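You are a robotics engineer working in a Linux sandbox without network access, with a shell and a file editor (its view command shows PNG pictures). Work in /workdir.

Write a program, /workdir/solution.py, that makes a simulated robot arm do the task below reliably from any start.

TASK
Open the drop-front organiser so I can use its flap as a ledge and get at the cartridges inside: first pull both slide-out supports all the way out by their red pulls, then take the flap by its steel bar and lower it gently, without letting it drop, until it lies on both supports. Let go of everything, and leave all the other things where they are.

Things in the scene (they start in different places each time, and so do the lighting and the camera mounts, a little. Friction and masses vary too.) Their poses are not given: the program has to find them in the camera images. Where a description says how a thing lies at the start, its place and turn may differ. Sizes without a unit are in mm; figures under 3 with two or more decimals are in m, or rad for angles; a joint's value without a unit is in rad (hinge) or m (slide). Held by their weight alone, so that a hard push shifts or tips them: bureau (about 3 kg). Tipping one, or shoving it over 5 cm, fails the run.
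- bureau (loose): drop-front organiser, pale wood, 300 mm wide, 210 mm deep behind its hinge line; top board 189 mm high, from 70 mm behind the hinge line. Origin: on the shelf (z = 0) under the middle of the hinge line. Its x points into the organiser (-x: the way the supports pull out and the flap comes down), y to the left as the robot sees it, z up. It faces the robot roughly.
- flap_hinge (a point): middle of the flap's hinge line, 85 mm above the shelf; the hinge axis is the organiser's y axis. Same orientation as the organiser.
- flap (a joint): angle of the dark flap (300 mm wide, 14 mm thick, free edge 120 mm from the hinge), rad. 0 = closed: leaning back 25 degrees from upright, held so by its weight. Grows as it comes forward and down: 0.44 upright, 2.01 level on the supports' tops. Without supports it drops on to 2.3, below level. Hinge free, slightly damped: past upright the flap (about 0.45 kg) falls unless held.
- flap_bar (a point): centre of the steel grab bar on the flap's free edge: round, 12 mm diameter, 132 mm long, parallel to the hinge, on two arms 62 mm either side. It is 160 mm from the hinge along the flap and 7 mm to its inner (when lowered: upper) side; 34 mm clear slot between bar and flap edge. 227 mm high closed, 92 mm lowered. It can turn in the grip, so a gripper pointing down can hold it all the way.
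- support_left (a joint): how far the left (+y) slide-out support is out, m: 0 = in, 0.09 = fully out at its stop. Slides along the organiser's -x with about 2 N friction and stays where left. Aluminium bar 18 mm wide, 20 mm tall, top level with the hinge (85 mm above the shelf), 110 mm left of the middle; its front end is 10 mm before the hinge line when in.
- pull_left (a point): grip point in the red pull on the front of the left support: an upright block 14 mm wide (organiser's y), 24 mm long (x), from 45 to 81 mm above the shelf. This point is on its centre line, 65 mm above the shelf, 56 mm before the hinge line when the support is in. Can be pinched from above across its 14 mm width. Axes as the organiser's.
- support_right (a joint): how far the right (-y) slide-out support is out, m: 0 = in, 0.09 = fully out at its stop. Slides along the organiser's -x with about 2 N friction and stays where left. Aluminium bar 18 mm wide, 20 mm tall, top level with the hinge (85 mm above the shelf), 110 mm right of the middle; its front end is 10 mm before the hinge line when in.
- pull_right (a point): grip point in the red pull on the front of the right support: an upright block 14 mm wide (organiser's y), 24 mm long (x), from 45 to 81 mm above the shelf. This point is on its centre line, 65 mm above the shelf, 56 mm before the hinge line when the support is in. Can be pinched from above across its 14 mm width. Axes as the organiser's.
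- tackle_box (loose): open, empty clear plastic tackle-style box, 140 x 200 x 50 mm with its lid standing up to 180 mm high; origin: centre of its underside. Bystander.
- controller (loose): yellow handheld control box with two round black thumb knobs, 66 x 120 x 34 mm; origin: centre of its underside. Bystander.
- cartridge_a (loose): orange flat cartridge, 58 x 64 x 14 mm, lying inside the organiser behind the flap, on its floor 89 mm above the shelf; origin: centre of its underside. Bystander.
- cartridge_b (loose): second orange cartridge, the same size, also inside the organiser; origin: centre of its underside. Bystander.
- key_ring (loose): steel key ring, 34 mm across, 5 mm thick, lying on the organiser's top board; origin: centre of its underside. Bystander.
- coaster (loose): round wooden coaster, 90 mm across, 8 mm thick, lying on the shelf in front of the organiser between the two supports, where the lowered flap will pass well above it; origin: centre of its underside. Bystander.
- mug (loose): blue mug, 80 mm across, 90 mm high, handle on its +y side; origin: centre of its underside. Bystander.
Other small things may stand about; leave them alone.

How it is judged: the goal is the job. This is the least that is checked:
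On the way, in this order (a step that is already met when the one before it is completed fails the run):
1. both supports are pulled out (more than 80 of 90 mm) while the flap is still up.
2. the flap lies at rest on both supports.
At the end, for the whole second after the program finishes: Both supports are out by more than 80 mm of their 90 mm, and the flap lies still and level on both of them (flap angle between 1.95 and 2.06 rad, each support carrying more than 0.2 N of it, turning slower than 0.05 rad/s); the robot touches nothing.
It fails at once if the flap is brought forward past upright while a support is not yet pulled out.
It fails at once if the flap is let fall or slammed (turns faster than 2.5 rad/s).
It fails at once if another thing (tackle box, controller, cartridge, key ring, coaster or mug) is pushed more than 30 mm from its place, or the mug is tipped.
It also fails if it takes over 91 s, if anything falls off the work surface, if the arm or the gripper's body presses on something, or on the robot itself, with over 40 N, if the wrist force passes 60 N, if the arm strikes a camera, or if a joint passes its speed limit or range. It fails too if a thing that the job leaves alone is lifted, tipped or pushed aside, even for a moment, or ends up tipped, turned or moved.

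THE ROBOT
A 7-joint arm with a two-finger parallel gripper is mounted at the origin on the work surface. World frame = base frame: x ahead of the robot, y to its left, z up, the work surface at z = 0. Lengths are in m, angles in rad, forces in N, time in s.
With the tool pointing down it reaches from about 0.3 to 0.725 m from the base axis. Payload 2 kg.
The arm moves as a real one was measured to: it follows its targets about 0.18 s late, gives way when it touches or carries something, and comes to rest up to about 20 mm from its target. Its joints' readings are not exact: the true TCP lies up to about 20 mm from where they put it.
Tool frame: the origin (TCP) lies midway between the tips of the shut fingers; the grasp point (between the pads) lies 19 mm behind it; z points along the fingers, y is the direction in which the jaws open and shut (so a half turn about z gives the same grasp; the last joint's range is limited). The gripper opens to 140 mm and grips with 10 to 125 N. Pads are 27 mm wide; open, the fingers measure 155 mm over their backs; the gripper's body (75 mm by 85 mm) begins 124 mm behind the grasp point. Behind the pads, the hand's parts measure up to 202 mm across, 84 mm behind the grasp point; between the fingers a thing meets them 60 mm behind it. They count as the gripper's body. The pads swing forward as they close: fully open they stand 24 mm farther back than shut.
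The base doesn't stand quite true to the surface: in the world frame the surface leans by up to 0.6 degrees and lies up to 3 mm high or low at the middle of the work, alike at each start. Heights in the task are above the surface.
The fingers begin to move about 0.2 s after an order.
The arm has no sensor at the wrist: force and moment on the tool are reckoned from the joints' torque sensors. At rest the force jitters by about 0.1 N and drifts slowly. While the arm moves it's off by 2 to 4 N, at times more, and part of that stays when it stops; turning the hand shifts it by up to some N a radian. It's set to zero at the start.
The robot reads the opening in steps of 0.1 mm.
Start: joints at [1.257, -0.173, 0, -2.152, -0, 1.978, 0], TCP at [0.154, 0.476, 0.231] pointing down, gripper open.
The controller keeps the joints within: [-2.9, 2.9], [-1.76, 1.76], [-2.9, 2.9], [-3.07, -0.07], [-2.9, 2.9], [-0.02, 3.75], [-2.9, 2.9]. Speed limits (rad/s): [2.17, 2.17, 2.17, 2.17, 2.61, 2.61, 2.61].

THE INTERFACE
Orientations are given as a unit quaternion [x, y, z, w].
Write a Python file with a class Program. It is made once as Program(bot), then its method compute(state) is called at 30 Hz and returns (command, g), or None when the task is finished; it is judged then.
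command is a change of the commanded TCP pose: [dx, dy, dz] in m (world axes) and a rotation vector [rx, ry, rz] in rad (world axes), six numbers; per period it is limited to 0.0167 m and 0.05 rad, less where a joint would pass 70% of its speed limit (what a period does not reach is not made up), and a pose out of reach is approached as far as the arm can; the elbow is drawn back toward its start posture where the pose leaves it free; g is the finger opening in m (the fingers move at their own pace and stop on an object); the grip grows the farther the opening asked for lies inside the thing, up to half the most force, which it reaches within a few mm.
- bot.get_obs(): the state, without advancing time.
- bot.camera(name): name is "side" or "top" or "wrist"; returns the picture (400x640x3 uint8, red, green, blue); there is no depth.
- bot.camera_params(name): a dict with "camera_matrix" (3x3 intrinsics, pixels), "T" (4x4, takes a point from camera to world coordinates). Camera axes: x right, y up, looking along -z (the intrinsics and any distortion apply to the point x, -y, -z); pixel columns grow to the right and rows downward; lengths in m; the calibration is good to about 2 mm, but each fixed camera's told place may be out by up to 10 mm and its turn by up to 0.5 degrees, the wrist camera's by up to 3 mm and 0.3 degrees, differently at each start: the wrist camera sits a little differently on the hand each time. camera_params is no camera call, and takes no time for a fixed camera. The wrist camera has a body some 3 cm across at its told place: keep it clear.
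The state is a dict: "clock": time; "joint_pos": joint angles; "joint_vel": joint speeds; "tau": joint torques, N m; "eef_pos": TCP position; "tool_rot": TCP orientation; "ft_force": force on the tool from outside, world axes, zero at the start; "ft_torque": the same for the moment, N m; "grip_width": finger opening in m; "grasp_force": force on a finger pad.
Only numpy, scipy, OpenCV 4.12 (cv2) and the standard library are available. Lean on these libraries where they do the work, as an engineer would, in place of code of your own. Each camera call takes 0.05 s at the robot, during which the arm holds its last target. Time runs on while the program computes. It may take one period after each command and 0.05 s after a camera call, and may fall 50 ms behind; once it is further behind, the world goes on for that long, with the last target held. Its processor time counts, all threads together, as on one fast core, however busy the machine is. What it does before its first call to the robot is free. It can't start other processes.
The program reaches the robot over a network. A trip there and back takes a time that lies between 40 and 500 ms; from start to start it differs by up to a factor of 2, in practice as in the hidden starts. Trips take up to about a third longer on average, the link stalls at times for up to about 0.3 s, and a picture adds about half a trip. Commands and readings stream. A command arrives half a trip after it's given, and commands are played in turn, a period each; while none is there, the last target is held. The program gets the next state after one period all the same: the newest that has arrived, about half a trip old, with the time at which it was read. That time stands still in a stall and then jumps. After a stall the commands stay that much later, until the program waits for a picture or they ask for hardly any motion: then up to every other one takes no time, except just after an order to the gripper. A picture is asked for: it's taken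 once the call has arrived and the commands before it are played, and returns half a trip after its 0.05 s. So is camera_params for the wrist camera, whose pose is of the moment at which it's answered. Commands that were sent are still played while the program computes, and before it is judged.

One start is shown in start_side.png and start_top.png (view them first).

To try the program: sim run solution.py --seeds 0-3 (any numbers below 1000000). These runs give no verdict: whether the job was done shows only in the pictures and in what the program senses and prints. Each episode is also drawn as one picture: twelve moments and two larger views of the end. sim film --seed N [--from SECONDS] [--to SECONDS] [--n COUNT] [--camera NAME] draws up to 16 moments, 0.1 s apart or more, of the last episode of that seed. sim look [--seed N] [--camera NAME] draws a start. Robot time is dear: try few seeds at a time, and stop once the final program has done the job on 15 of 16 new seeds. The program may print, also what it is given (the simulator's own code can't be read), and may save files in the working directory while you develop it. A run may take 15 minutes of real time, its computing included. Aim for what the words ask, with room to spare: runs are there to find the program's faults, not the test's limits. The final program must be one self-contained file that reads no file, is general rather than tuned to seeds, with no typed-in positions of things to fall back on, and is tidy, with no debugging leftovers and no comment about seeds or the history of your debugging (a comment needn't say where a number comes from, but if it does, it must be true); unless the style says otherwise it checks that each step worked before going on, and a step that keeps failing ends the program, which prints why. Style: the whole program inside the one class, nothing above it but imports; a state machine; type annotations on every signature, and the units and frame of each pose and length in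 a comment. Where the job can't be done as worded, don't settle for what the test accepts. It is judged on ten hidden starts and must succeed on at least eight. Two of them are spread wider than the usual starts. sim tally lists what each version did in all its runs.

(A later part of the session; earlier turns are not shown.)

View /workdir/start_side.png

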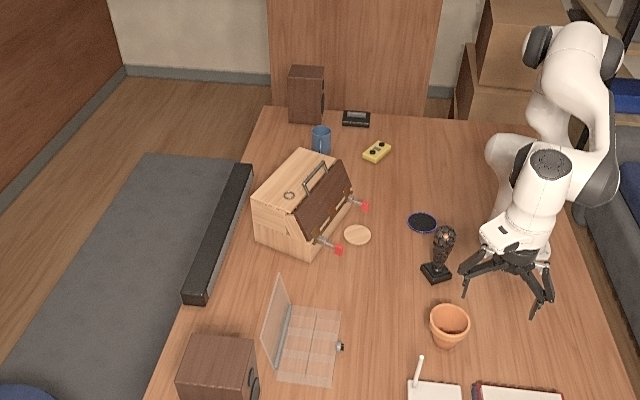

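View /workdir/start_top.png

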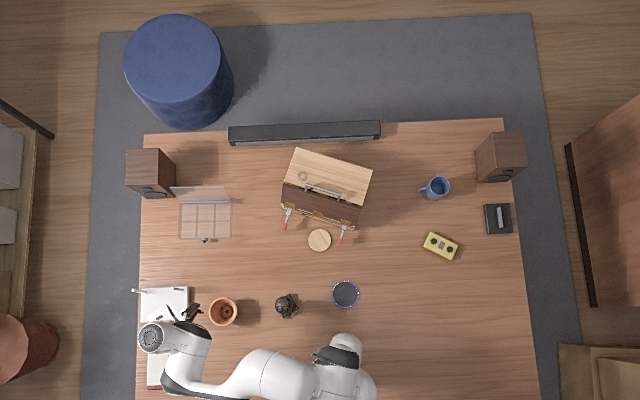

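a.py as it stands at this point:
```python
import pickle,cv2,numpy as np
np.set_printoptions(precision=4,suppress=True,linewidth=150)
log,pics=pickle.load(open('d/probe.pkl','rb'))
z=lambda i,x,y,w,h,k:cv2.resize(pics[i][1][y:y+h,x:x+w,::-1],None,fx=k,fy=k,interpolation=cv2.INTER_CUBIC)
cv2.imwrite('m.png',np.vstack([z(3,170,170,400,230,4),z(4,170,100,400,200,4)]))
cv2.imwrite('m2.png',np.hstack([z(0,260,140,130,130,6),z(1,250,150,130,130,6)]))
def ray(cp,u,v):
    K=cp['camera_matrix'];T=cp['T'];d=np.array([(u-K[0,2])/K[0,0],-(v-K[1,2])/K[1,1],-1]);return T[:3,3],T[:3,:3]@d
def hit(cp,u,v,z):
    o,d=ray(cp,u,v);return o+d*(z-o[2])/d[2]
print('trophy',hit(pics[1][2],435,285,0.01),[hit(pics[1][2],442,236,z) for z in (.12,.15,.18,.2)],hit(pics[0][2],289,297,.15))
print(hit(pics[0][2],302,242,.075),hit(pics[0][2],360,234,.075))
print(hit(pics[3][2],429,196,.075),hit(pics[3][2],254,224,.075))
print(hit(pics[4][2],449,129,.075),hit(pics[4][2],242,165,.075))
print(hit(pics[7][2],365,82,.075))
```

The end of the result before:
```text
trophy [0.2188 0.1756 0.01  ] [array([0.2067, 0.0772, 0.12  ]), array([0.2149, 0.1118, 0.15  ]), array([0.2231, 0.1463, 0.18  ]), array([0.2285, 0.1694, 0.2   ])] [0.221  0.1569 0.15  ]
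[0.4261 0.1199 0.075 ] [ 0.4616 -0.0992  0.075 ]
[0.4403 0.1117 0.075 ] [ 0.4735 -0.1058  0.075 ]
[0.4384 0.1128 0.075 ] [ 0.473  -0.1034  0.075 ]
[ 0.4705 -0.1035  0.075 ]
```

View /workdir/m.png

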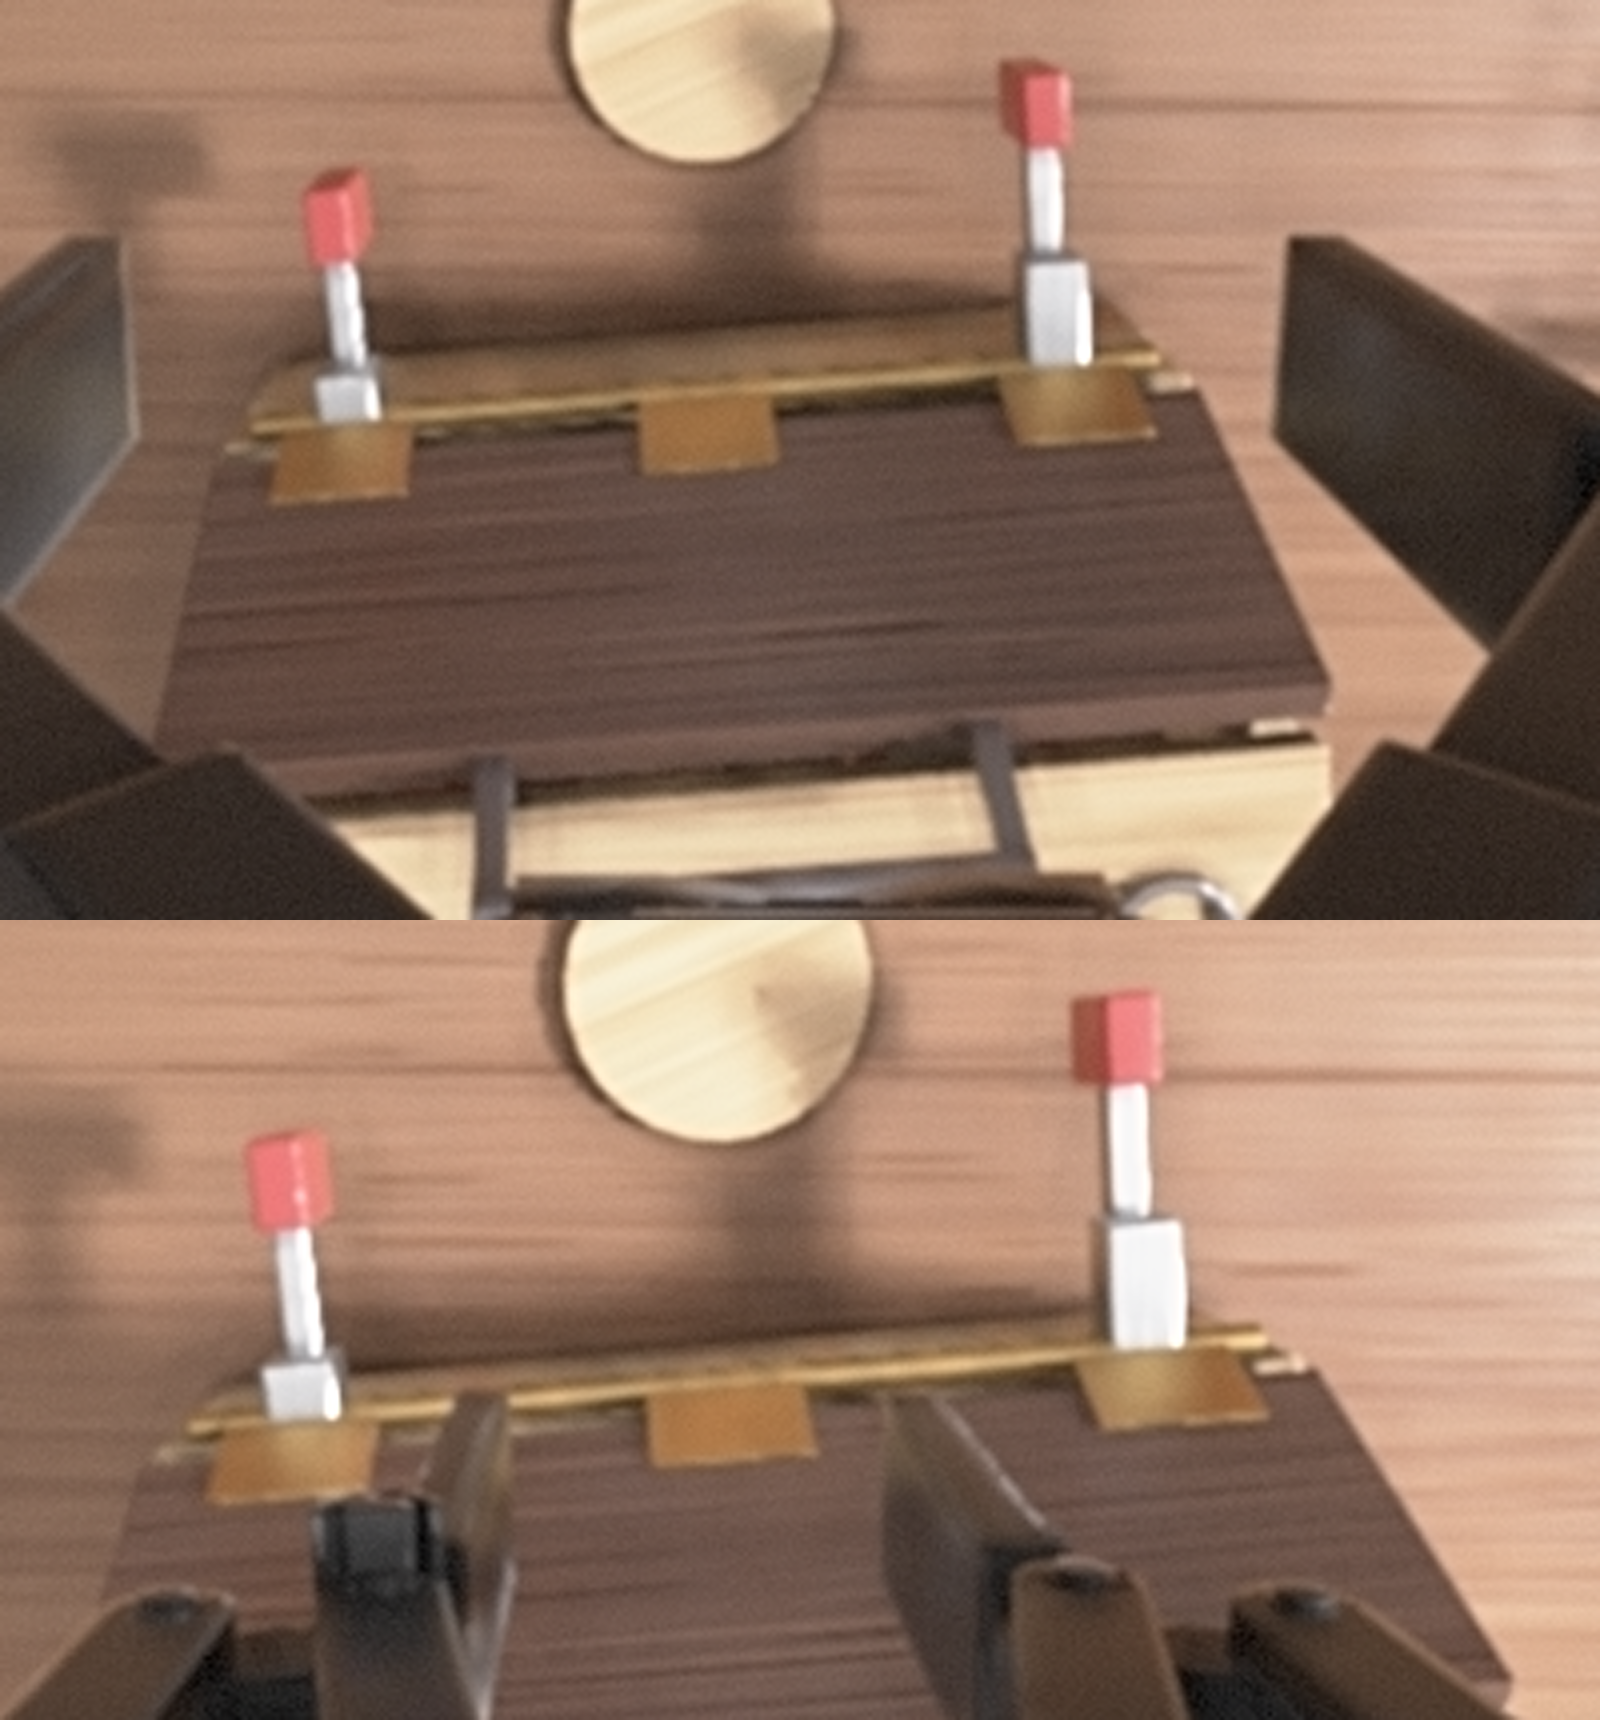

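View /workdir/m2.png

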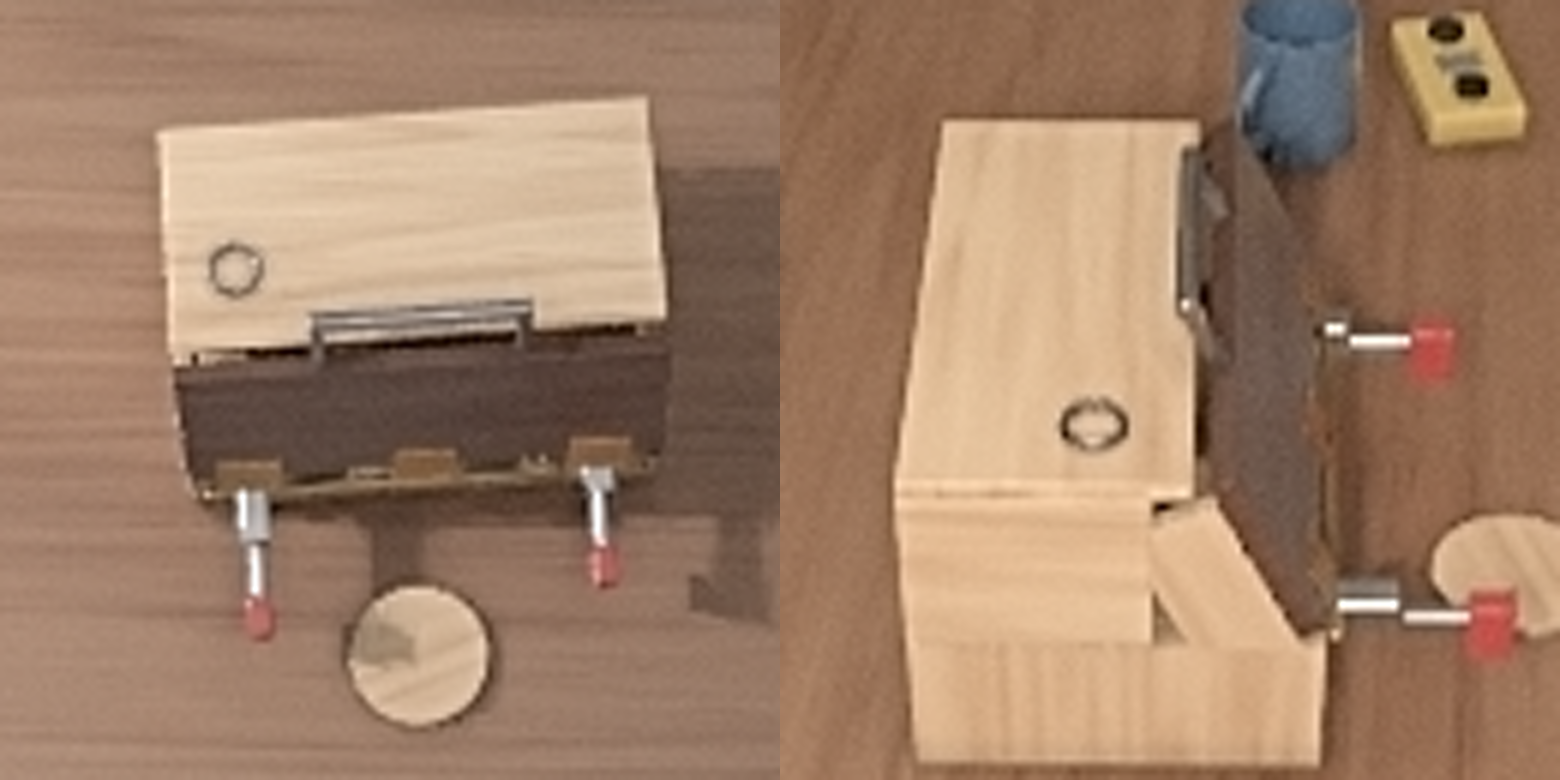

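```bash
cd /workdir; cat > a.py <<'E'
import pickle,cv2,numpy as np
from scipy.optimize import least_squares
from scipy.spatial.transform import Rotation as R
np.set_printoptions(precision=4,suppress=True,linewidth=150)
log,pics=pickle.load(open('d/probe.pkl','rb'))
def proj(cp,P):
    K=cp['camera_matrix'];T=cp['T'];c=(P-T[:3,3])@T[:3,:3];return np.c_[K[0,2]+K[0,0]*c[:,0]/-c[:,2],K[1,2]+K[1,1]*c[:,1]/c[:,2]]
a=np.radians(25)
F=lambda s,y,n=0:[s*np.sin(a)+n*np.cos(a),y,.085+s*np.cos(a)-n*np.sin(a)]
def res(x):
    s0,yp,w,sp,yr=x[6:11];e1,e2=x[11:13]
    P=[F(s0,.15),F(.12,.15),F(.12,.15,.014),F(s0,-.15),F(0,-yr),F(0,yr),F(sp,-yp-w),F(sp,-yp+w),F(sp,-w),F(sp,w),F(sp,yp-w),F(sp,yp+w),[.07,.15,.189],F(.12,-.062,.005),F(.12,.062,.005),[-.056-e1,.11,.081],[-.056-e2,-.11,.081]]
    U=np.array([(1197,390),(1330,682),(1330,712),(222,455),(252,431),(1160,358),(270,501),(408,495),(643,474),(778,466),(1015,444),(1155,436),(1328,745),(493,760),(985,727),(1046,107),(329,226)])
    U=170+(U+.5)/4-.5
    return (proj(pics[3][2],R.from_rotvec(x[3:6]).apply(P)+x[:3])-U).ravel()
r=least_squares(res,[.52,0,0,0,0,0,.01,.11,.02,.02,.14,0,0]);print(r.x,r.fun.round(1))
x=r.x
ims=[]
for i in (3,4,7):
  S,Y=np.meshgrid(np.arange(-.02,.13,.00025),np.arange(-.16,.16,.00025),indexing='ij')
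  P=np.stack(F(S,Y),-1).reshape(-1,3)
  uv=proj(pics[i][2],R.from_rotvec(x[3:6]).apply(P)+x[:3]).reshape(*S.shape,2).astype('f')
  ims.append(cv2.remap(pics[i][1][...,::-1],uv[...,0],uv[...,1],cv2.INTER_CUBIC))
cv2.imwrite('m.png',np.vstack(ims))
for i,pts in ((0,[(302,242),(360,234),(340,260),(224,298),(20,320),(170,345),(330,210)]),(3,[(431,196),(423,192),(252,226),(345,280),(430,272),(350,320),(400,150),(350,385),(380,255)])):
  im=pics[i][1];h=cv2.cvtColor(im,cv2.COLOR_RGB2HSV);l=cv2.cvtColor(im,cv2.COLOR_RGB2LAB)
  for u,v in pts: print(i,(u,v),im[v,u],h[v,u],l[v,u])
E
python3 a.py
```

View /workdir/m.png

```text
[ 0.5297  0.0073  0.0044 -0.0114 -0.018   0.0679  0.0111  0.1104  0.0203  0.031   0.1412  0.0256  0.0063] [ 0.5 -1.6  1.   0.3 -1.2  1.5 -1.1  1.1 -0.2  0.1 -0.1  0.8  0.3  0.5 -0.1 -0.6 -0.1  0.1  0.5 -0.5  0.3  0.5 -0.1 -0.2 -0.2 -0.2  0.5 -0.4 -0.6
 -1.3 -0.1  0.   0.6 -0.1]
0 (302, 242) [181 111 104] [  3 108 181] [138 155 144]
0 (360, 234) [171 100  94] [  2 115 171] [128 156 144]
0 (340, 260) [152 121 103] [ 11  82 152] [136 137 142]
0 (224, 298) [109  67  48] [  9 143 109] [ 84 144 147]
0 (20, 320) [105  73  62] [  8 104 105] [ 87 140 140]
0 (170, 345) [246 244 244] [  0   2 246] [246 129 128]
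0 (330, 210) [83 64 57] [ 8 80 83] [ 74 135 136]
3 (431, 196) [227 117 118] [  0 124 227] [158 171 147]
3 (423, 192) [141  72  59] [  5 148 141] [ 99 156 149]
3 (252, 226) [223 106 106] [  0 134 223] [151 173 150]
3 (345, 280) [161 115  71] [ 15 143 161] [133 141 159]
3 (430, 272) [158 123  82] [ 16 123 158] [138 136 156]
3 (350, 320) [100  78  71] [  7  74 100] [ 90 136 136]
3 (400, 150) [189 147 121] [ 11  92 189] [164 140 148]
3 (350, 385) [236 211 176] [ 18  65 236] [219 131 149]
3 (380, 255) [128  96  71] [ 13 114 128] [111 137 147]
```

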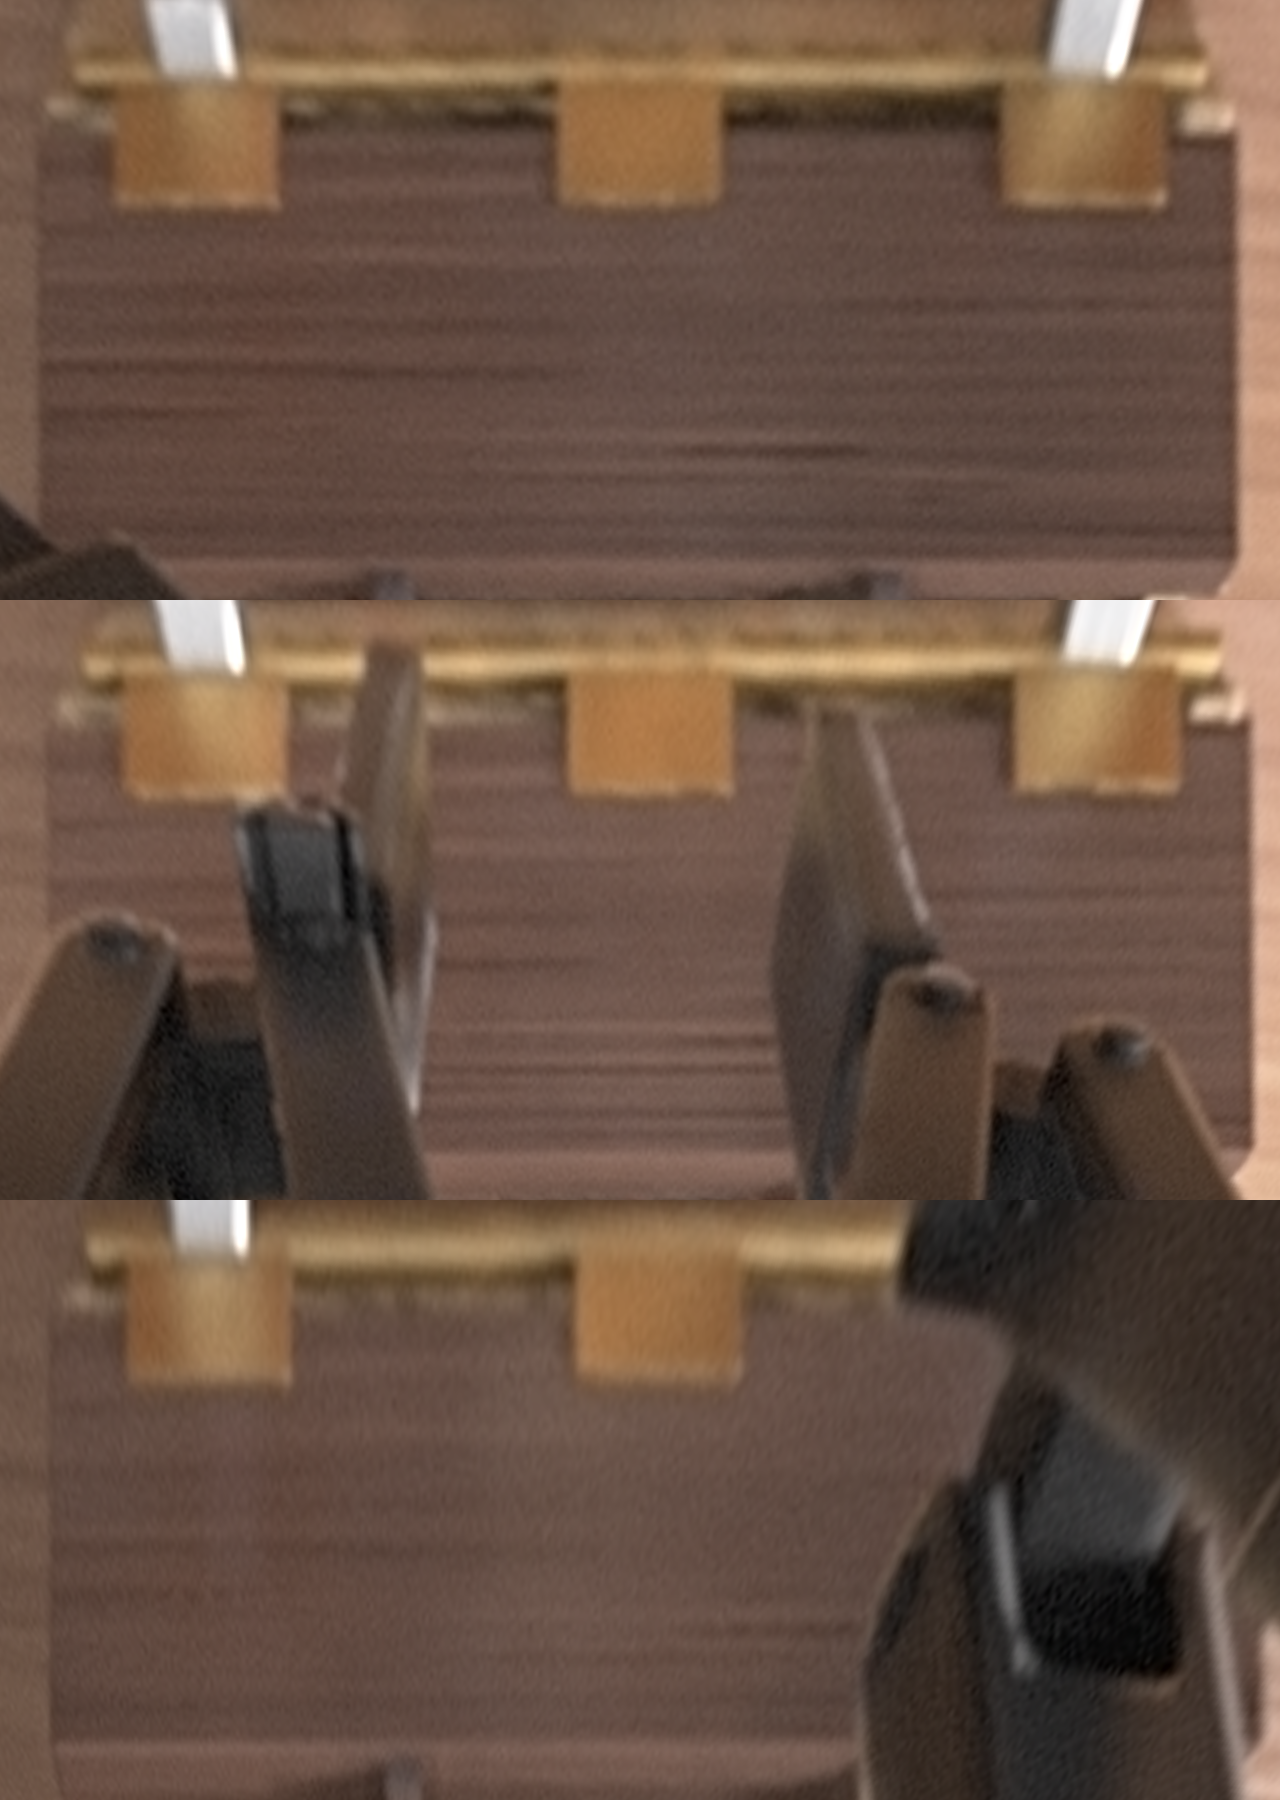

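```bash
cd /workdir; cat > solution.py <<'E'
import itertools
from typing import Any, Callable, Generator, NamedTuple, Optional

import cv2
import numpy as np
from scipy.ndimage import map_coordinates
from scipy.spatial.transform import Rotation


class Program:
    """Pulls out both supports of a drop-front organiser and lowers its flap on to them.

    A state machine: each state is a generator that yields one command per period and
    returns the name of the next state. A failed check raises RuntimeError.

    Units: m, rad, s, N. Frames: "world" is the base frame as the joint readings tell it;
    "organiser" has its origin on the shelf under the middle of the hinge line, x into the
    organiser, y to the left, z up.
    """

    Steps = Generator[np.ndarray, None, Any]

    class View(NamedTuple):
        image: np.ndarray  # RGB
        intrinsics: np.ndarray  # 3x3, pixels
        pose: np.ndarray  # 4x4, camera to world, m

    class Organiser(NamedTuple):
        origin: np.ndarray  # m, world
        yaw: float  # rad about world z
        out: np.ndarray  # m, how far the left and the right support are out
        contrast: float  # of the hinge plates against the flap: the quality of the fit

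    PERIOD = 1 / 30  # s
    UP = np.array([0.0, 0.0, 1.0])  # world and organiser
    MAX_FAILURES = 3

    # The organiser (m, organiser frame).
    HINGE = np.array([0.0, 0.0, 0.085])
    PULLS = np.array([[-0.056, 0.110, 0.063], [-0.056, -0.110, 0.063]])  # centres, supports in
    TRAVEL = 0.090  # of a support
    OUT_ENOUGH = 0.086  # a support seen this far out counts as at its stop
    PULL_WIDTH = 0.014
    BAR_WIDTH = 0.012
    BAR_ON_FLAP = (0.160, 0.007)  # along the flap from the hinge, and to its inner side
    PLATE_Y = (-0.110, 0.0, 0.110)  # middles of the brass hinge plates on the flap
    PLATE_HALF_WIDTH = 0.020
    PLATE_TOP = 0.0305  # along the flap from the hinge
    LEAN = np.radians(25)  # rad, of the closed flap from upright
    LEVEL = LEAN + np.pi / 2  # rad, flap angle on the supports

    # The hand.
    GRASP_DEPTH = 0.019  # m, from the TCP back to the grasp point
    FULLY_OPEN = 0.140  # m
    PULL_OPENING = 0.050  # m
    BAR_OPENING = 0.050  # m
    SLOT_OPENING = 0.036  # m, keeps a finger in the middle of the slot behind the bar
    SQUEEZE = 0.002  # m, opening asked for inside the thing
    SURVEY = np.array([0.0, 0.0, 0.31])  # m, organiser frame: TCP for the overall view
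    HOVER = 0.062  # m, TCP above a pull's centre for the close view
    BUMP_FORCE = 12.0  # N, stops a move that should touch nothing

    # Vision.
    MIN_REDNESS = 0.135
    MIN_CONTRAST = 2.0

    def __init__(self, bot: Any) -> None:
        self.bot = bot
        self.obs = bot.get_obs()
        self.target = np.array(self.obs["eef_pos"])  # m, world: commanded TCP position
        self.target_rot = Rotation.from_quat(self.obs["tool_rot"])  # world: commanded TCP turn
        self.opening = self.FULLY_OPEN  # m, commanded
        self.organiser: Optional[Program.Organiser] = None
        self.pending: list[int] = []  # supports still to pull: 0 left, 1 right
        self.pull_rounds = 0
        self.failures = 0
        self.states: dict[str, Callable[[], Program.Steps]] = {
            "locate": self._locate,
            "survey": self._survey,
            "grasp_pull": self._grasp_pull,
            "draw_support": self._draw_support,
            "grasp_bar": self._grasp_bar,
            "lower_flap": self._lower_flap,
            "release_bar": self._release_bar,
            "inspect": self._inspect,
            "back_off": self._back_off,
        }
        self.state = "locate"
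        self.steps = self._locate()

    def compute(self, state: dict) -> Optional[tuple[np.ndarray, float]]:
        self.obs = state
        while self.state != "end":
            try:
                return next(self.steps), self.opening
            except StopIteration as finished:
                self._enter(finished.value)
            except RuntimeError as fault:
                self._enter(self._after_fault(str(fault)))
        return None

    def _enter(self, state: str) -> None:
        self.state = state
        if state != "end":
            self.steps = self.states[state]()

    def _after_fault(self, why: str) -> str:
        """The state to go on with. Once the flap has been moved there is no starting over."""
        self.failures += 1
        print(f"{self.state} failed: {why}")
        if self.failures > self.MAX_FAILURES or self.state in ("lower_flap", "release_bar", "inspect"):
            print("giving up")
            return "end"
        return "back_off"

    # ---------------------------------------------------------------- states

    def _locate(self) -> Steps:
        """Finds the organiser roughly with the top camera and lifts the hand over the clutter."""
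        self.organiser = self._find_organiser(self._look("top"), on_shelf=True)
        lift = max(0.0, self.SURVEY[2] - self.target[2])
        yield from self._move(self.target + lift * self.UP, self.target_rot)
        return "survey"

    def _survey(self) -> Steps:
        """Measures the organiser and its supports with the wrist camera, and picks the next job."""
        self.opening = self.FULLY_OPEN
        yield from self._move(self._to_world(self.SURVEY), self._hand_down(0.0), speed=0.2)
        yield from self._settle()
        self.organiser = self._find_organiser(self._look("wrist"), on_shelf=False)
        self.pending = [side for side in (0, 1) if self.organiser.out[side] < self.OUT_ENOUGH]
        if not self.pending:
            return "grasp_bar"
        self.pull_rounds += 1
        if self.pull_rounds > self.MAX_FAILURES:
            print(f"giving up: the supports stay at {self.organiser.out.round(3)} m")
            return "end"
        return "grasp_pull"

    def _grasp_pull(self) -> Steps:
        """Looks at the next pull from close above and pinches it."""
        side, hand = self.pending[0], self._hand_down(0.0)
        pull = self._to_world(self.PULLS[side] - [self.organiser.out[side], 0, 0])  # m, world
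        self.opening = self.PULL_OPENING
        yield from self._reach(pull + self.HOVER * self.UP, hand, tolerance=0.004)
        pull = self._find_pull(self._look("wrist"), pull)
        yield from self._reach(pull - (self.GRASP_DEPTH - 0.005) * self.UP, hand, tolerance=0.002, speed=0.06)
        yield from self._grip(self.PULL_WIDTH)
        return "draw_support"

    def _draw_support(self) -> Steps:
        """Draws the held support out, the last part slowly until its stop is felt, and lets go."""
        side = self.pending.pop(0)
        outward = self._heading().apply([-1.0, 0.0, 0.0])  # world
        to_go = self.TRAVEL - self.organiser.out[side]  # m
        stop = self.obs["eef_pos"] + to_go * outward  # m, world: TCP with the support at its stop
        yield from self._move(self.target + max(0.0, to_go - 0.004) * outward, self.target_rot, speed=0.04)
        if not (yield from self._feel_for_stop(outward, stop, window=0.005, limit=0.030)):
            raise RuntimeError("the support's stop was not felt")
        yield from self._let_go(self.PULL_OPENING)
        yield from self._move(self.target + (self.HOVER + self.GRASP_DEPTH) * self.UP, self.target_rot)
        return "grasp_pull" if self.pending else "survey"

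    def _grasp_bar(self) -> Steps:
        """Takes the bar from above, a little toward the robot so as not to press the flap shut."""
        hand = self._hand_down(np.pi / 2)
        tcp = self._tcp_on_bar(0.015)  # m, world
        self.opening = self.BAR_OPENING
        yield from self._reach(tcp + 0.055 * self.UP, hand, tolerance=0.004)
        yield from self._reach(tcp, hand, tolerance=0.002, speed=0.05)
        yield from self._grip(self.BAR_WIDTH)
        return "lower_flap"

    def _lower_flap(self) -> Steps:
        """Carries the bar along its arc, the last part slowly until the supports are felt."""
        first, last = 0.015, self.LEVEL - 0.06  # rad, flap angles
        offset = self.target - self._tcp_on_bar(first)  # m, world
        for share in self._ease(9.0):
            angle = first + share * (last - first)
            yield self._command(self._tcp_on_bar(angle) + offset * (1 - share), self.target_rot)
            self._check_grip()
        if not (yield from self._feel_for_stop(-self.UP, self._tcp_on_bar(self.LEVEL), window=0.015, limit=0.045)):
            raise RuntimeError("the flap was not felt to land, so it is still held")
        return "release_bar"

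    def _release_bar(self) -> Steps:
        yield from self._let_go(self.SLOT_OPENING)
        yield from self._move(self.target + 0.07 * self.UP, self.target_rot, speed=0.06)
        return "inspect"

    def _inspect(self) -> Steps:
        self.opening = self.FULLY_OPEN
        yield from self._move(self._to_world(self.SURVEY - [0.06, 0, 0]), self._hand_down(0.0))
        yield from self._settle()
        self._look("wrist")
        return "end"

    def _back_off(self) -> Steps:
        """Lets go and rises straight up, to start again from a fresh look."""
        yield from self._let_go(max(self.opening, self.PULL_OPENING))
        lift = max(0.0, self.SURVEY[2] - self.target[2])
        yield from self._move(self.target + lift * self.UP, self.target_rot, guarded=False)
        return "survey" if self.organiser else "locate"

    # ---------------------------------------------------------------- motion

    def _command(self, position: np.ndarray, rot: Rotation) -> np.ndarray:
        """The command that takes the target to a pose (m, world)."""
        change = np.r_[position - self.target, (rot * self.target_rot.inv()).as_rotvec()]
        self.target, self.target_rot = position, rot
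        return change

    def _ease(self, duration: float) -> np.ndarray:
        """Progress from 0 to 1, one value per period of the duration (s), smooth at both ends."""
        time = np.linspace(0, 1, int(np.ceil(duration / self.PERIOD)) + 1)[1:]
        return time * time * (3 - 2 * time)

    def _move(self, position: np.ndarray, rot: Rotation, speed: float = 0.12, guarded: bool = True) -> Steps:
        """Moves the target straight to a pose (m, world) at a mean speed (m/s)."""
        start, start_rot, force = self.target, self.target_rot, self.obs["ft_force"]
        turn = (rot * start_rot.inv()).as_rotvec()
        duration = max(0.2, np.linalg.norm(position - start) / speed, np.linalg.norm(turn) / 0.7)
        for share in self._ease(duration):
            yield self._command(start + share * (position - start), Rotation.from_rotvec(share * turn) * start_rot)
            if guarded and np.linalg.norm(self.obs["ft_force"] - force) > self.BUMP_FORCE:
                raise RuntimeError("the hand met something")

    def _settle(self) -> Steps:
        """Waits until all commands are played and the arm is at rest."""
        self.bot.camera_params("wrist")  # answered only after the commands before it
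        yield np.zeros(6)
        start = moving = self.obs["clock"]
        while self.obs["clock"] - start < 1.5 and (self.obs["clock"] - start < 0.3 or self.obs["clock"] - moving < 0.1):
            yield np.zeros(6)
            if np.abs(self.obs["joint_vel"]).max() > 0.012:
                moving = self.obs["clock"]

    def _reach(self, position: np.ndarray, rot: Rotation, tolerance: float, speed: float = 0.12) -> Steps:
        """Brings the measured TCP to a pose (m, world), making up for what the arm falls short."""
        aim, aim_rot = position, rot
        for _ in range(5):
            yield from self._move(aim, aim_rot, speed)
            yield from self._settle()
            error = position - self.obs["eef_pos"]
            error_rot = rot * Rotation.from_quat(self.obs["tool_rot"]).inv()
            if np.linalg.norm(error) < tolerance:
                return
            aim, aim_rot = self.target + error, error_rot * self.target_rot
        if np.linalg.norm(error) > 0.008:
            raise RuntimeError(f"the hand stays {np.linalg.norm(error):.3f} m from its goal")

    def _feel_for_stop(self, direction: np.ndarray, stop: np.ndarray, window: float, limit: float) -> Steps:
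        """Creeps along a direction (world) and returns whether a stop was met within the limit (m)."""
        speed = 0.008  # m/s
        history = []
        for _ in range(int(limit / speed / self.PERIOD)):
            yield self._command(self.target + speed * self.PERIOD * direction, self.target_rot)
            history.append((self.obs["clock"], (self.obs["eef_pos"] - stop) @ direction, -self.obs["ft_force"] @ direction))
            clock, place, force = np.array(history).T
            before = np.searchsorted(clock, clock[-1] - 0.6) - 1
            if before >= 0 and place[-1] > -window and place[-1] - place[before] < 0.002 and force[-1] - force[before] > 2.0:
                return True
        return False

    def _grip(self, width: float) -> Steps:
        """Closes gently on a thing of the given width (m)."""
        start = self.opening
        for share in self._ease(0.8):
            self.opening = start + share * (width - self.SQUEEZE - start)
            yield np.zeros(6)
        yield from self._settle()
        self._check_grip()

    def _check_grip(self) -> None:
        if self.obs["grasp_force"] < 2.0:
            raise RuntimeError("the fingers hold nothing")

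    def _let_go(self, opening: float) -> Steps:
        """Opens the fingers to an opening (m) and waits for them."""
        self.opening = opening
        for _ in range(int(2.0 / self.PERIOD)):
            yield np.zeros(6)
            if self.obs["grip_width"] > opening - 0.004:
                return
        raise RuntimeError("the fingers did not open")

    # ---------------------------------------------------------------- geometry

    def _heading(self) -> Rotation:
        return Rotation.from_euler("z", self.organiser.yaw)

    def _to_world(self, point: np.ndarray) -> np.ndarray:
        """A point (m) from the organiser frame to the world."""
        return self.organiser.origin + self._heading().apply(point)

    def _hand_down(self, turn: float) -> Rotation:
        """Tool pointing down (world), its jaws along the organiser's y turned by an angle (rad)."""
        return Rotation.from_euler("xz", [np.pi, self.organiser.yaw + turn])

    def _on_flap(self, angle: float, along: float, y: float, inward: float) -> np.ndarray:
        """A point of the flap (m, organiser frame) at a flap angle (rad)."""
        return self.HINGE + Rotation.from_euler("y", self.LEAN - angle).apply([inward, y, along])

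    def _tcp_on_bar(self, angle: float) -> np.ndarray:
        """The TCP (m, world) that has the bar at the grasp point, at a flap angle (rad)."""
        along, inward = self.BAR_ON_FLAP
        return self._to_world(self._on_flap(angle, along, 0.0, inward)) - self.GRASP_DEPTH * self.UP

    # ---------------------------------------------------------------- vision

    def _look(self, camera: str) -> View:
        image = self.bot.camera(camera)
        params = self.bot.camera_params(camera)
        return self.View(image, np.array(params["camera_matrix"]), np.array(params["T"]))

    @staticmethod
    def _sample(view: View, channel: np.ndarray, points: np.ndarray) -> np.ndarray:
        """Values of an image channel where points (..., 3; m, world) appear."""
        pixels = ((points - view.pose[:3, 3]) @ view.pose[:3, :3] * [1, -1, -1]) @ view.intrinsics.T
        return map_coordinates(channel, [pixels[..., 1] / pixels[..., 2], pixels[..., 0] / pixels[..., 2]], order=1, mode="nearest")

    def _red_rays(self, view: View, height: float) -> list[np.ndarray]:
        """Rays (world, scaled to fall 1 m) to the red blobs of a pull's size near a height (m, world)."""
        red, green, blue = cv2.split(cv2.GaussianBlur(view.image.astype(np.float32), (0, 0), 0.7))
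        redness = (red - green - np.abs(green - blue)) / (red + green + blue + 30)
        count, labels, stats, centres = cv2.connectedComponentsWithStats((redness > self.MIN_REDNESS).astype(np.uint8))
        pixel_area = ((view.pose[2, 3] - height) / view.intrinsics[0, 0]) ** 2  # m^2
        rays = []
        for label in range(1, count):
            if 0.5e-4 < stats[label, cv2.CC_STAT_AREA] * pixel_area < 20e-4:
                ray = view.pose[:3, :3] @ (np.linalg.solve(view.intrinsics, [*centres[label], 1]) * [1, -1, -1])
                rays.append(ray / -ray[2])
        return rays

    def _find_pull(self, view: View, expected: np.ndarray) -> np.ndarray:
        """The centre of the pull seen near an expected place, at the same height (m, world)."""
        eye = view.pose[:3, 3]
        seen = [eye + ray * (eye[2] - expected[2]) for ray in self._red_rays(view, expected[2])]
        near = [point for point in seen if np.linalg.norm(point - expected) < 0.025]
        if not near:
            raise RuntimeError("no red pull where one was expected")
        return min(near, key=lambda point: np.linalg.norm(point - expected))

    def _find_organiser(self, view: View, on_shelf: bool) -> Organiser:
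        """Tries each pair of red blobs as the pulls and keeps the fit that best shows the plates."""
        eye, height = view.pose[:3, 3], self.PULLS[0, 2]
        lab = cv2.cvtColor(view.image.astype(np.float32) / 255, cv2.COLOR_RGB2Lab)
        brass = cv2.GaussianBlur(lab[..., 2] + 0.3 * lab[..., 0], (0, 0), 0.7)
        fits = []
        for left, right in itertools.permutations(self._red_rays(view, height), 2):
            across = (left - right) * (eye[2] - height)  # m, world
            if 0.19 < np.linalg.norm(across) < 0.27 and across[1] > 0.07:
                out = np.full(2, self.TRAVEL / 2)
                for span, count in ((0.054, 37), (0.003, 13)):
                    grid = np.linspace(-span, span, count)
                    outs = out + np.array(list(itertools.product(grid, grid)))
                    fit = self._best_fit(view, brass, left, right, outs)
                    out = fit.out
                fits.append(fit)
        best = max(fits, key=lambda fit: fit.contrast, default=None)
        if best is None or best.contrast < self.MIN_CONTRAST:
            raise RuntimeError("the organiser was not found in the picture")
        if on_shelf:
            return best._replace(origin=eye + (best.origin - eye) * eye[2] / (eye[2] - best.origin[2]))
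        return best

    def _best_fit(self, view: View, brass: np.ndarray, left: np.ndarray, right: np.ndarray, outs: np.ndarray) -> Organiser:
        """The best of some guesses (n, 2; m) at how far the supports are out."""
        spacing, stagger = self.PULLS[0, 1] - self.PULLS[1, 1], outs[:, 0] - outs[:, 1]  # m
        across = left - right
        drop = np.hypot(spacing, stagger) / np.linalg.norm(across)  # m, from the camera down to the pulls
        yaws = np.arctan2(-across[0], across[1]) - np.arctan2(stagger, spacing)
        headings = Rotation.from_euler("z", yaws[:, None])
        origins = view.pose[:3, 3] + drop[:, None] * left - headings.apply(self.PULLS[0] - outs[:, :1] * [1, 0, 0])
        points = np.einsum("nij,...j->...ni", headings.as_matrix(), self._plate_probes()) + origins
        inside, outside = self._sample(view, brass, points).mean(axis=2)  # each (plate, guess)
        contrast = np.sqrt(np.maximum(inside - outside, 0)).mean(axis=0) ** 2
        best = contrast.argmax()
        return self.Organiser(origins[best], yaws[best], outs[best], contrast[best])

    def _plate_probes(self) -> np.ndarray:
        """Points (m, organiser frame) along the plates' borders: (inside or outside, plate, n, 3)."""
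        top, half = self.PLATE_TOP, self.PLATE_HALF_WIDTH
        border = [(top, y, 1, 0) for y in np.linspace(-0.8, 0.8, 7) * half]
        border += [(top - below, side * half, 0, side) for side in (-1, 1) for below in (0.005, 0.010)]
        return np.array([[[self._on_flap(0.0, along + sign * gap * up, middle + y + sign * gap * out, 0.0)
                           for along, y, up, out in border for gap in (0.002, 0.006)]
                          for middle in self.PLATE_Y] for sign in (-1, 1)])
E
cat > devtail.py <<'E'

import pickle, os, time
np.set_printoptions(precision=4,suppress=True,linewidth=160)
Base=Program
class Program(Base):
    def __init__(s,bot):
        s.L=[];s.V=[];super().__init__(bot)
        s.tag='%06d'%(abs(bot.camera_params('top')['T'][0][3])*1e6); print('tag',s.tag)
    def _look(s,c):
        v=super()._look(c); s.V.append((s.state,c,tuple(v))); return v
    def _find_organiser(s,*a,**k):
        o=super()._find_organiser(*a,**k); print(' org',o.origin,round(np.degrees(o.yaw),2),o.out,round(o.contrast,1)); return o
    def _find_pull(s,v,e):
        p=super()._find_pull(v,e); print(' pull shift',s._heading().inv().apply(p-e)); return p
    def _enter(s,st):
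        print('%.1f'%s.obs['clock'],st,end='; ' if st!='end' else '\n'); super()._enter(st)
    def compute(s,st):
        r=super().compute(st)
        s.L.append((s.state,dict(st),s.target.copy(),s.opening,tuple(s.organiser) if s.organiser else None))
        if r is None: pickle.dump((s.L,s.V),open('d/%s.pkl'%s.tag,'wb'))
        return r
E
cat > go.sh <<'E'
cat solution.py devtail.py > dev.py; sim run dev.py --seeds $1
E
cat > a.py <<'E'
import pickle,cv2,numpy as np,time
from solution import Program as P
log,pics=pickle.load(open('d/probe.pkl','rb'))
p=P.__new__(P)
for i in (0,3,4):
    v=P.View(pics[i][1],pics[i][2]['camera_matrix'],pics[i][2]['T']);t=time.time()
    print(len(p._red_rays(v,.063)),p._find_organiser(v,i==0),time.time()-t)
v0=P.View(pics[0][1],pics[0][2]['camera_matrix'],pics[0][2]['T'])
for k in (1,3,5,7,9,11):
    v=v0._replace(image=cv2.imread(f'pics/look_{k}.png')[...,::-1].copy())
    try: print(len(p._red_rays(v,.063)),p._find_organiser(v,True))
    except Exception as e: print(k,e,len(p._red_rays(v,.063)))
E
python3 a.py
```

```text
4 Organiser(origin=array([0.51556735, 0.01295018, 0.        ]), yaw=np.float64(0.09402548069174096), out=array([0.021 , 0.0045]), contrast=np.float32(5.208221)) 0.14536118507385254
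2 Organiser(origin=array([0.5259499 , 0.00759916, 0.01039802]), yaw=np.float64(0.07581412941540859), out=array([0.021 , 0.0045]), contrast=np.float32(16.289137)) 0.03643226623535156
2 Organiser(origin=array([0.52488026, 0.00953995, 0.0094716 ]), yaw=np.float64(0.08095204616884707), out=array([0.0215, 0.005 ]), contrast=np.float32(19.49558)) 0.035347700119018555
4 Organiser(origin=array([0.59478274, 0.01091057, 0.        ]), yaw=np.float64(0.20429695284137242), out=array([0.024 , 0.0175]), contrast=np.float32(5.388941))
6 Organiser(origin=array([ 0.56060894, -0.09779001,  0.        ]), yaw=np.float64(-0.6291307734615317), out=array([0.021, 0.017]), contrast=np.float32(6.33255))
4 Organiser(origin=array([0.51578604, 0.01305403, 0.        ]), yaw=np.float64(0.0926127653360621), out=array([0.0215, 0.004 ]), contrast=np.float32(5.275141))
5 Organiser(origin=array([ 6.03425150e-01, -7.04853677e-02,  2.22044605e-16]), yaw=np.float64(-0.16596584374514284), out=array([0.016, 0.009]), contrast=np.float32(5.5400696))
5 Organiser(origin=array([0.5331745 , 0.12646423, 0.        ]), yaw=np.float64(0.05623607812849481), out=array([0.0145, 0.009 ]), contrast=np.float32(6.548126))
11 the organiser was not found in the picture 4
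```

```bash
cd /workdir; cat > a.py <<'E'
import pickle,cv2,numpy as np,time
log,pics=pickle.load(open('d/probe.pkl','rb'))
def red(im):
    r,g,b=cv2.split(cv2.GaussianBlur(im.astype('f'),(0,0),.7));return (r-g-abs(g-b))/(r+g+b+30)
rows=[]
def panel(im,x,y,w,h,k):
    a=im[y:y+h,x:x+w,::-1];r=red(im)[y:y+h,x:x+w]
    m=cv2.applyColorMap(np.clip(r*1000,0,255).astype('u1'),cv2.COLORMAP_JET)
    return cv2.resize(np.hstack([a,m]),None,fx=k,fy=k,interpolation=cv2.INTER_NEAREST)
im=cv2.imread('pics/look_11.png')[...,::-1].copy()
cv2.imwrite('m.png',np.vstack([panel(im,265,190,120,60,6),panel(pics[3][1],220,175,240,70,3),panel(pics[4][1],225,110,240,80,3)]))
for k in (1,3,5,7,9,11):
    r=red(cv2.imread(f'pics/look_{k}.png')[...,::-1]);print(k,np.percentile(r[140:280,230:420],[50,90,99,99.5]).round(3),[(cv2.connectedComponents((r>t).astype('u1'))[0]) for t in (.08,.1,.12,.14,.16)])
E
python3 a.py
```

View /workdir/m.png

```text
1 [0.041 0.047 0.066 0.078] [15, 14, 11, 8, 4]
3 [0.033 0.041 0.058 0.065] [14, 13, 13, 8, 6]
5 [0.029 0.036 0.056 0.063] [28, 8, 8, 8, 3]
7 [0.036 0.043 0.06  0.063] [14, 29, 13, 8, 4]
9 [0.027 0.036 0.064 0.074] [20, 16, 13, 8, 3]
11 [0.029 0.035 0.043 0.052] [6, 10, 8, 6, 1]
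```

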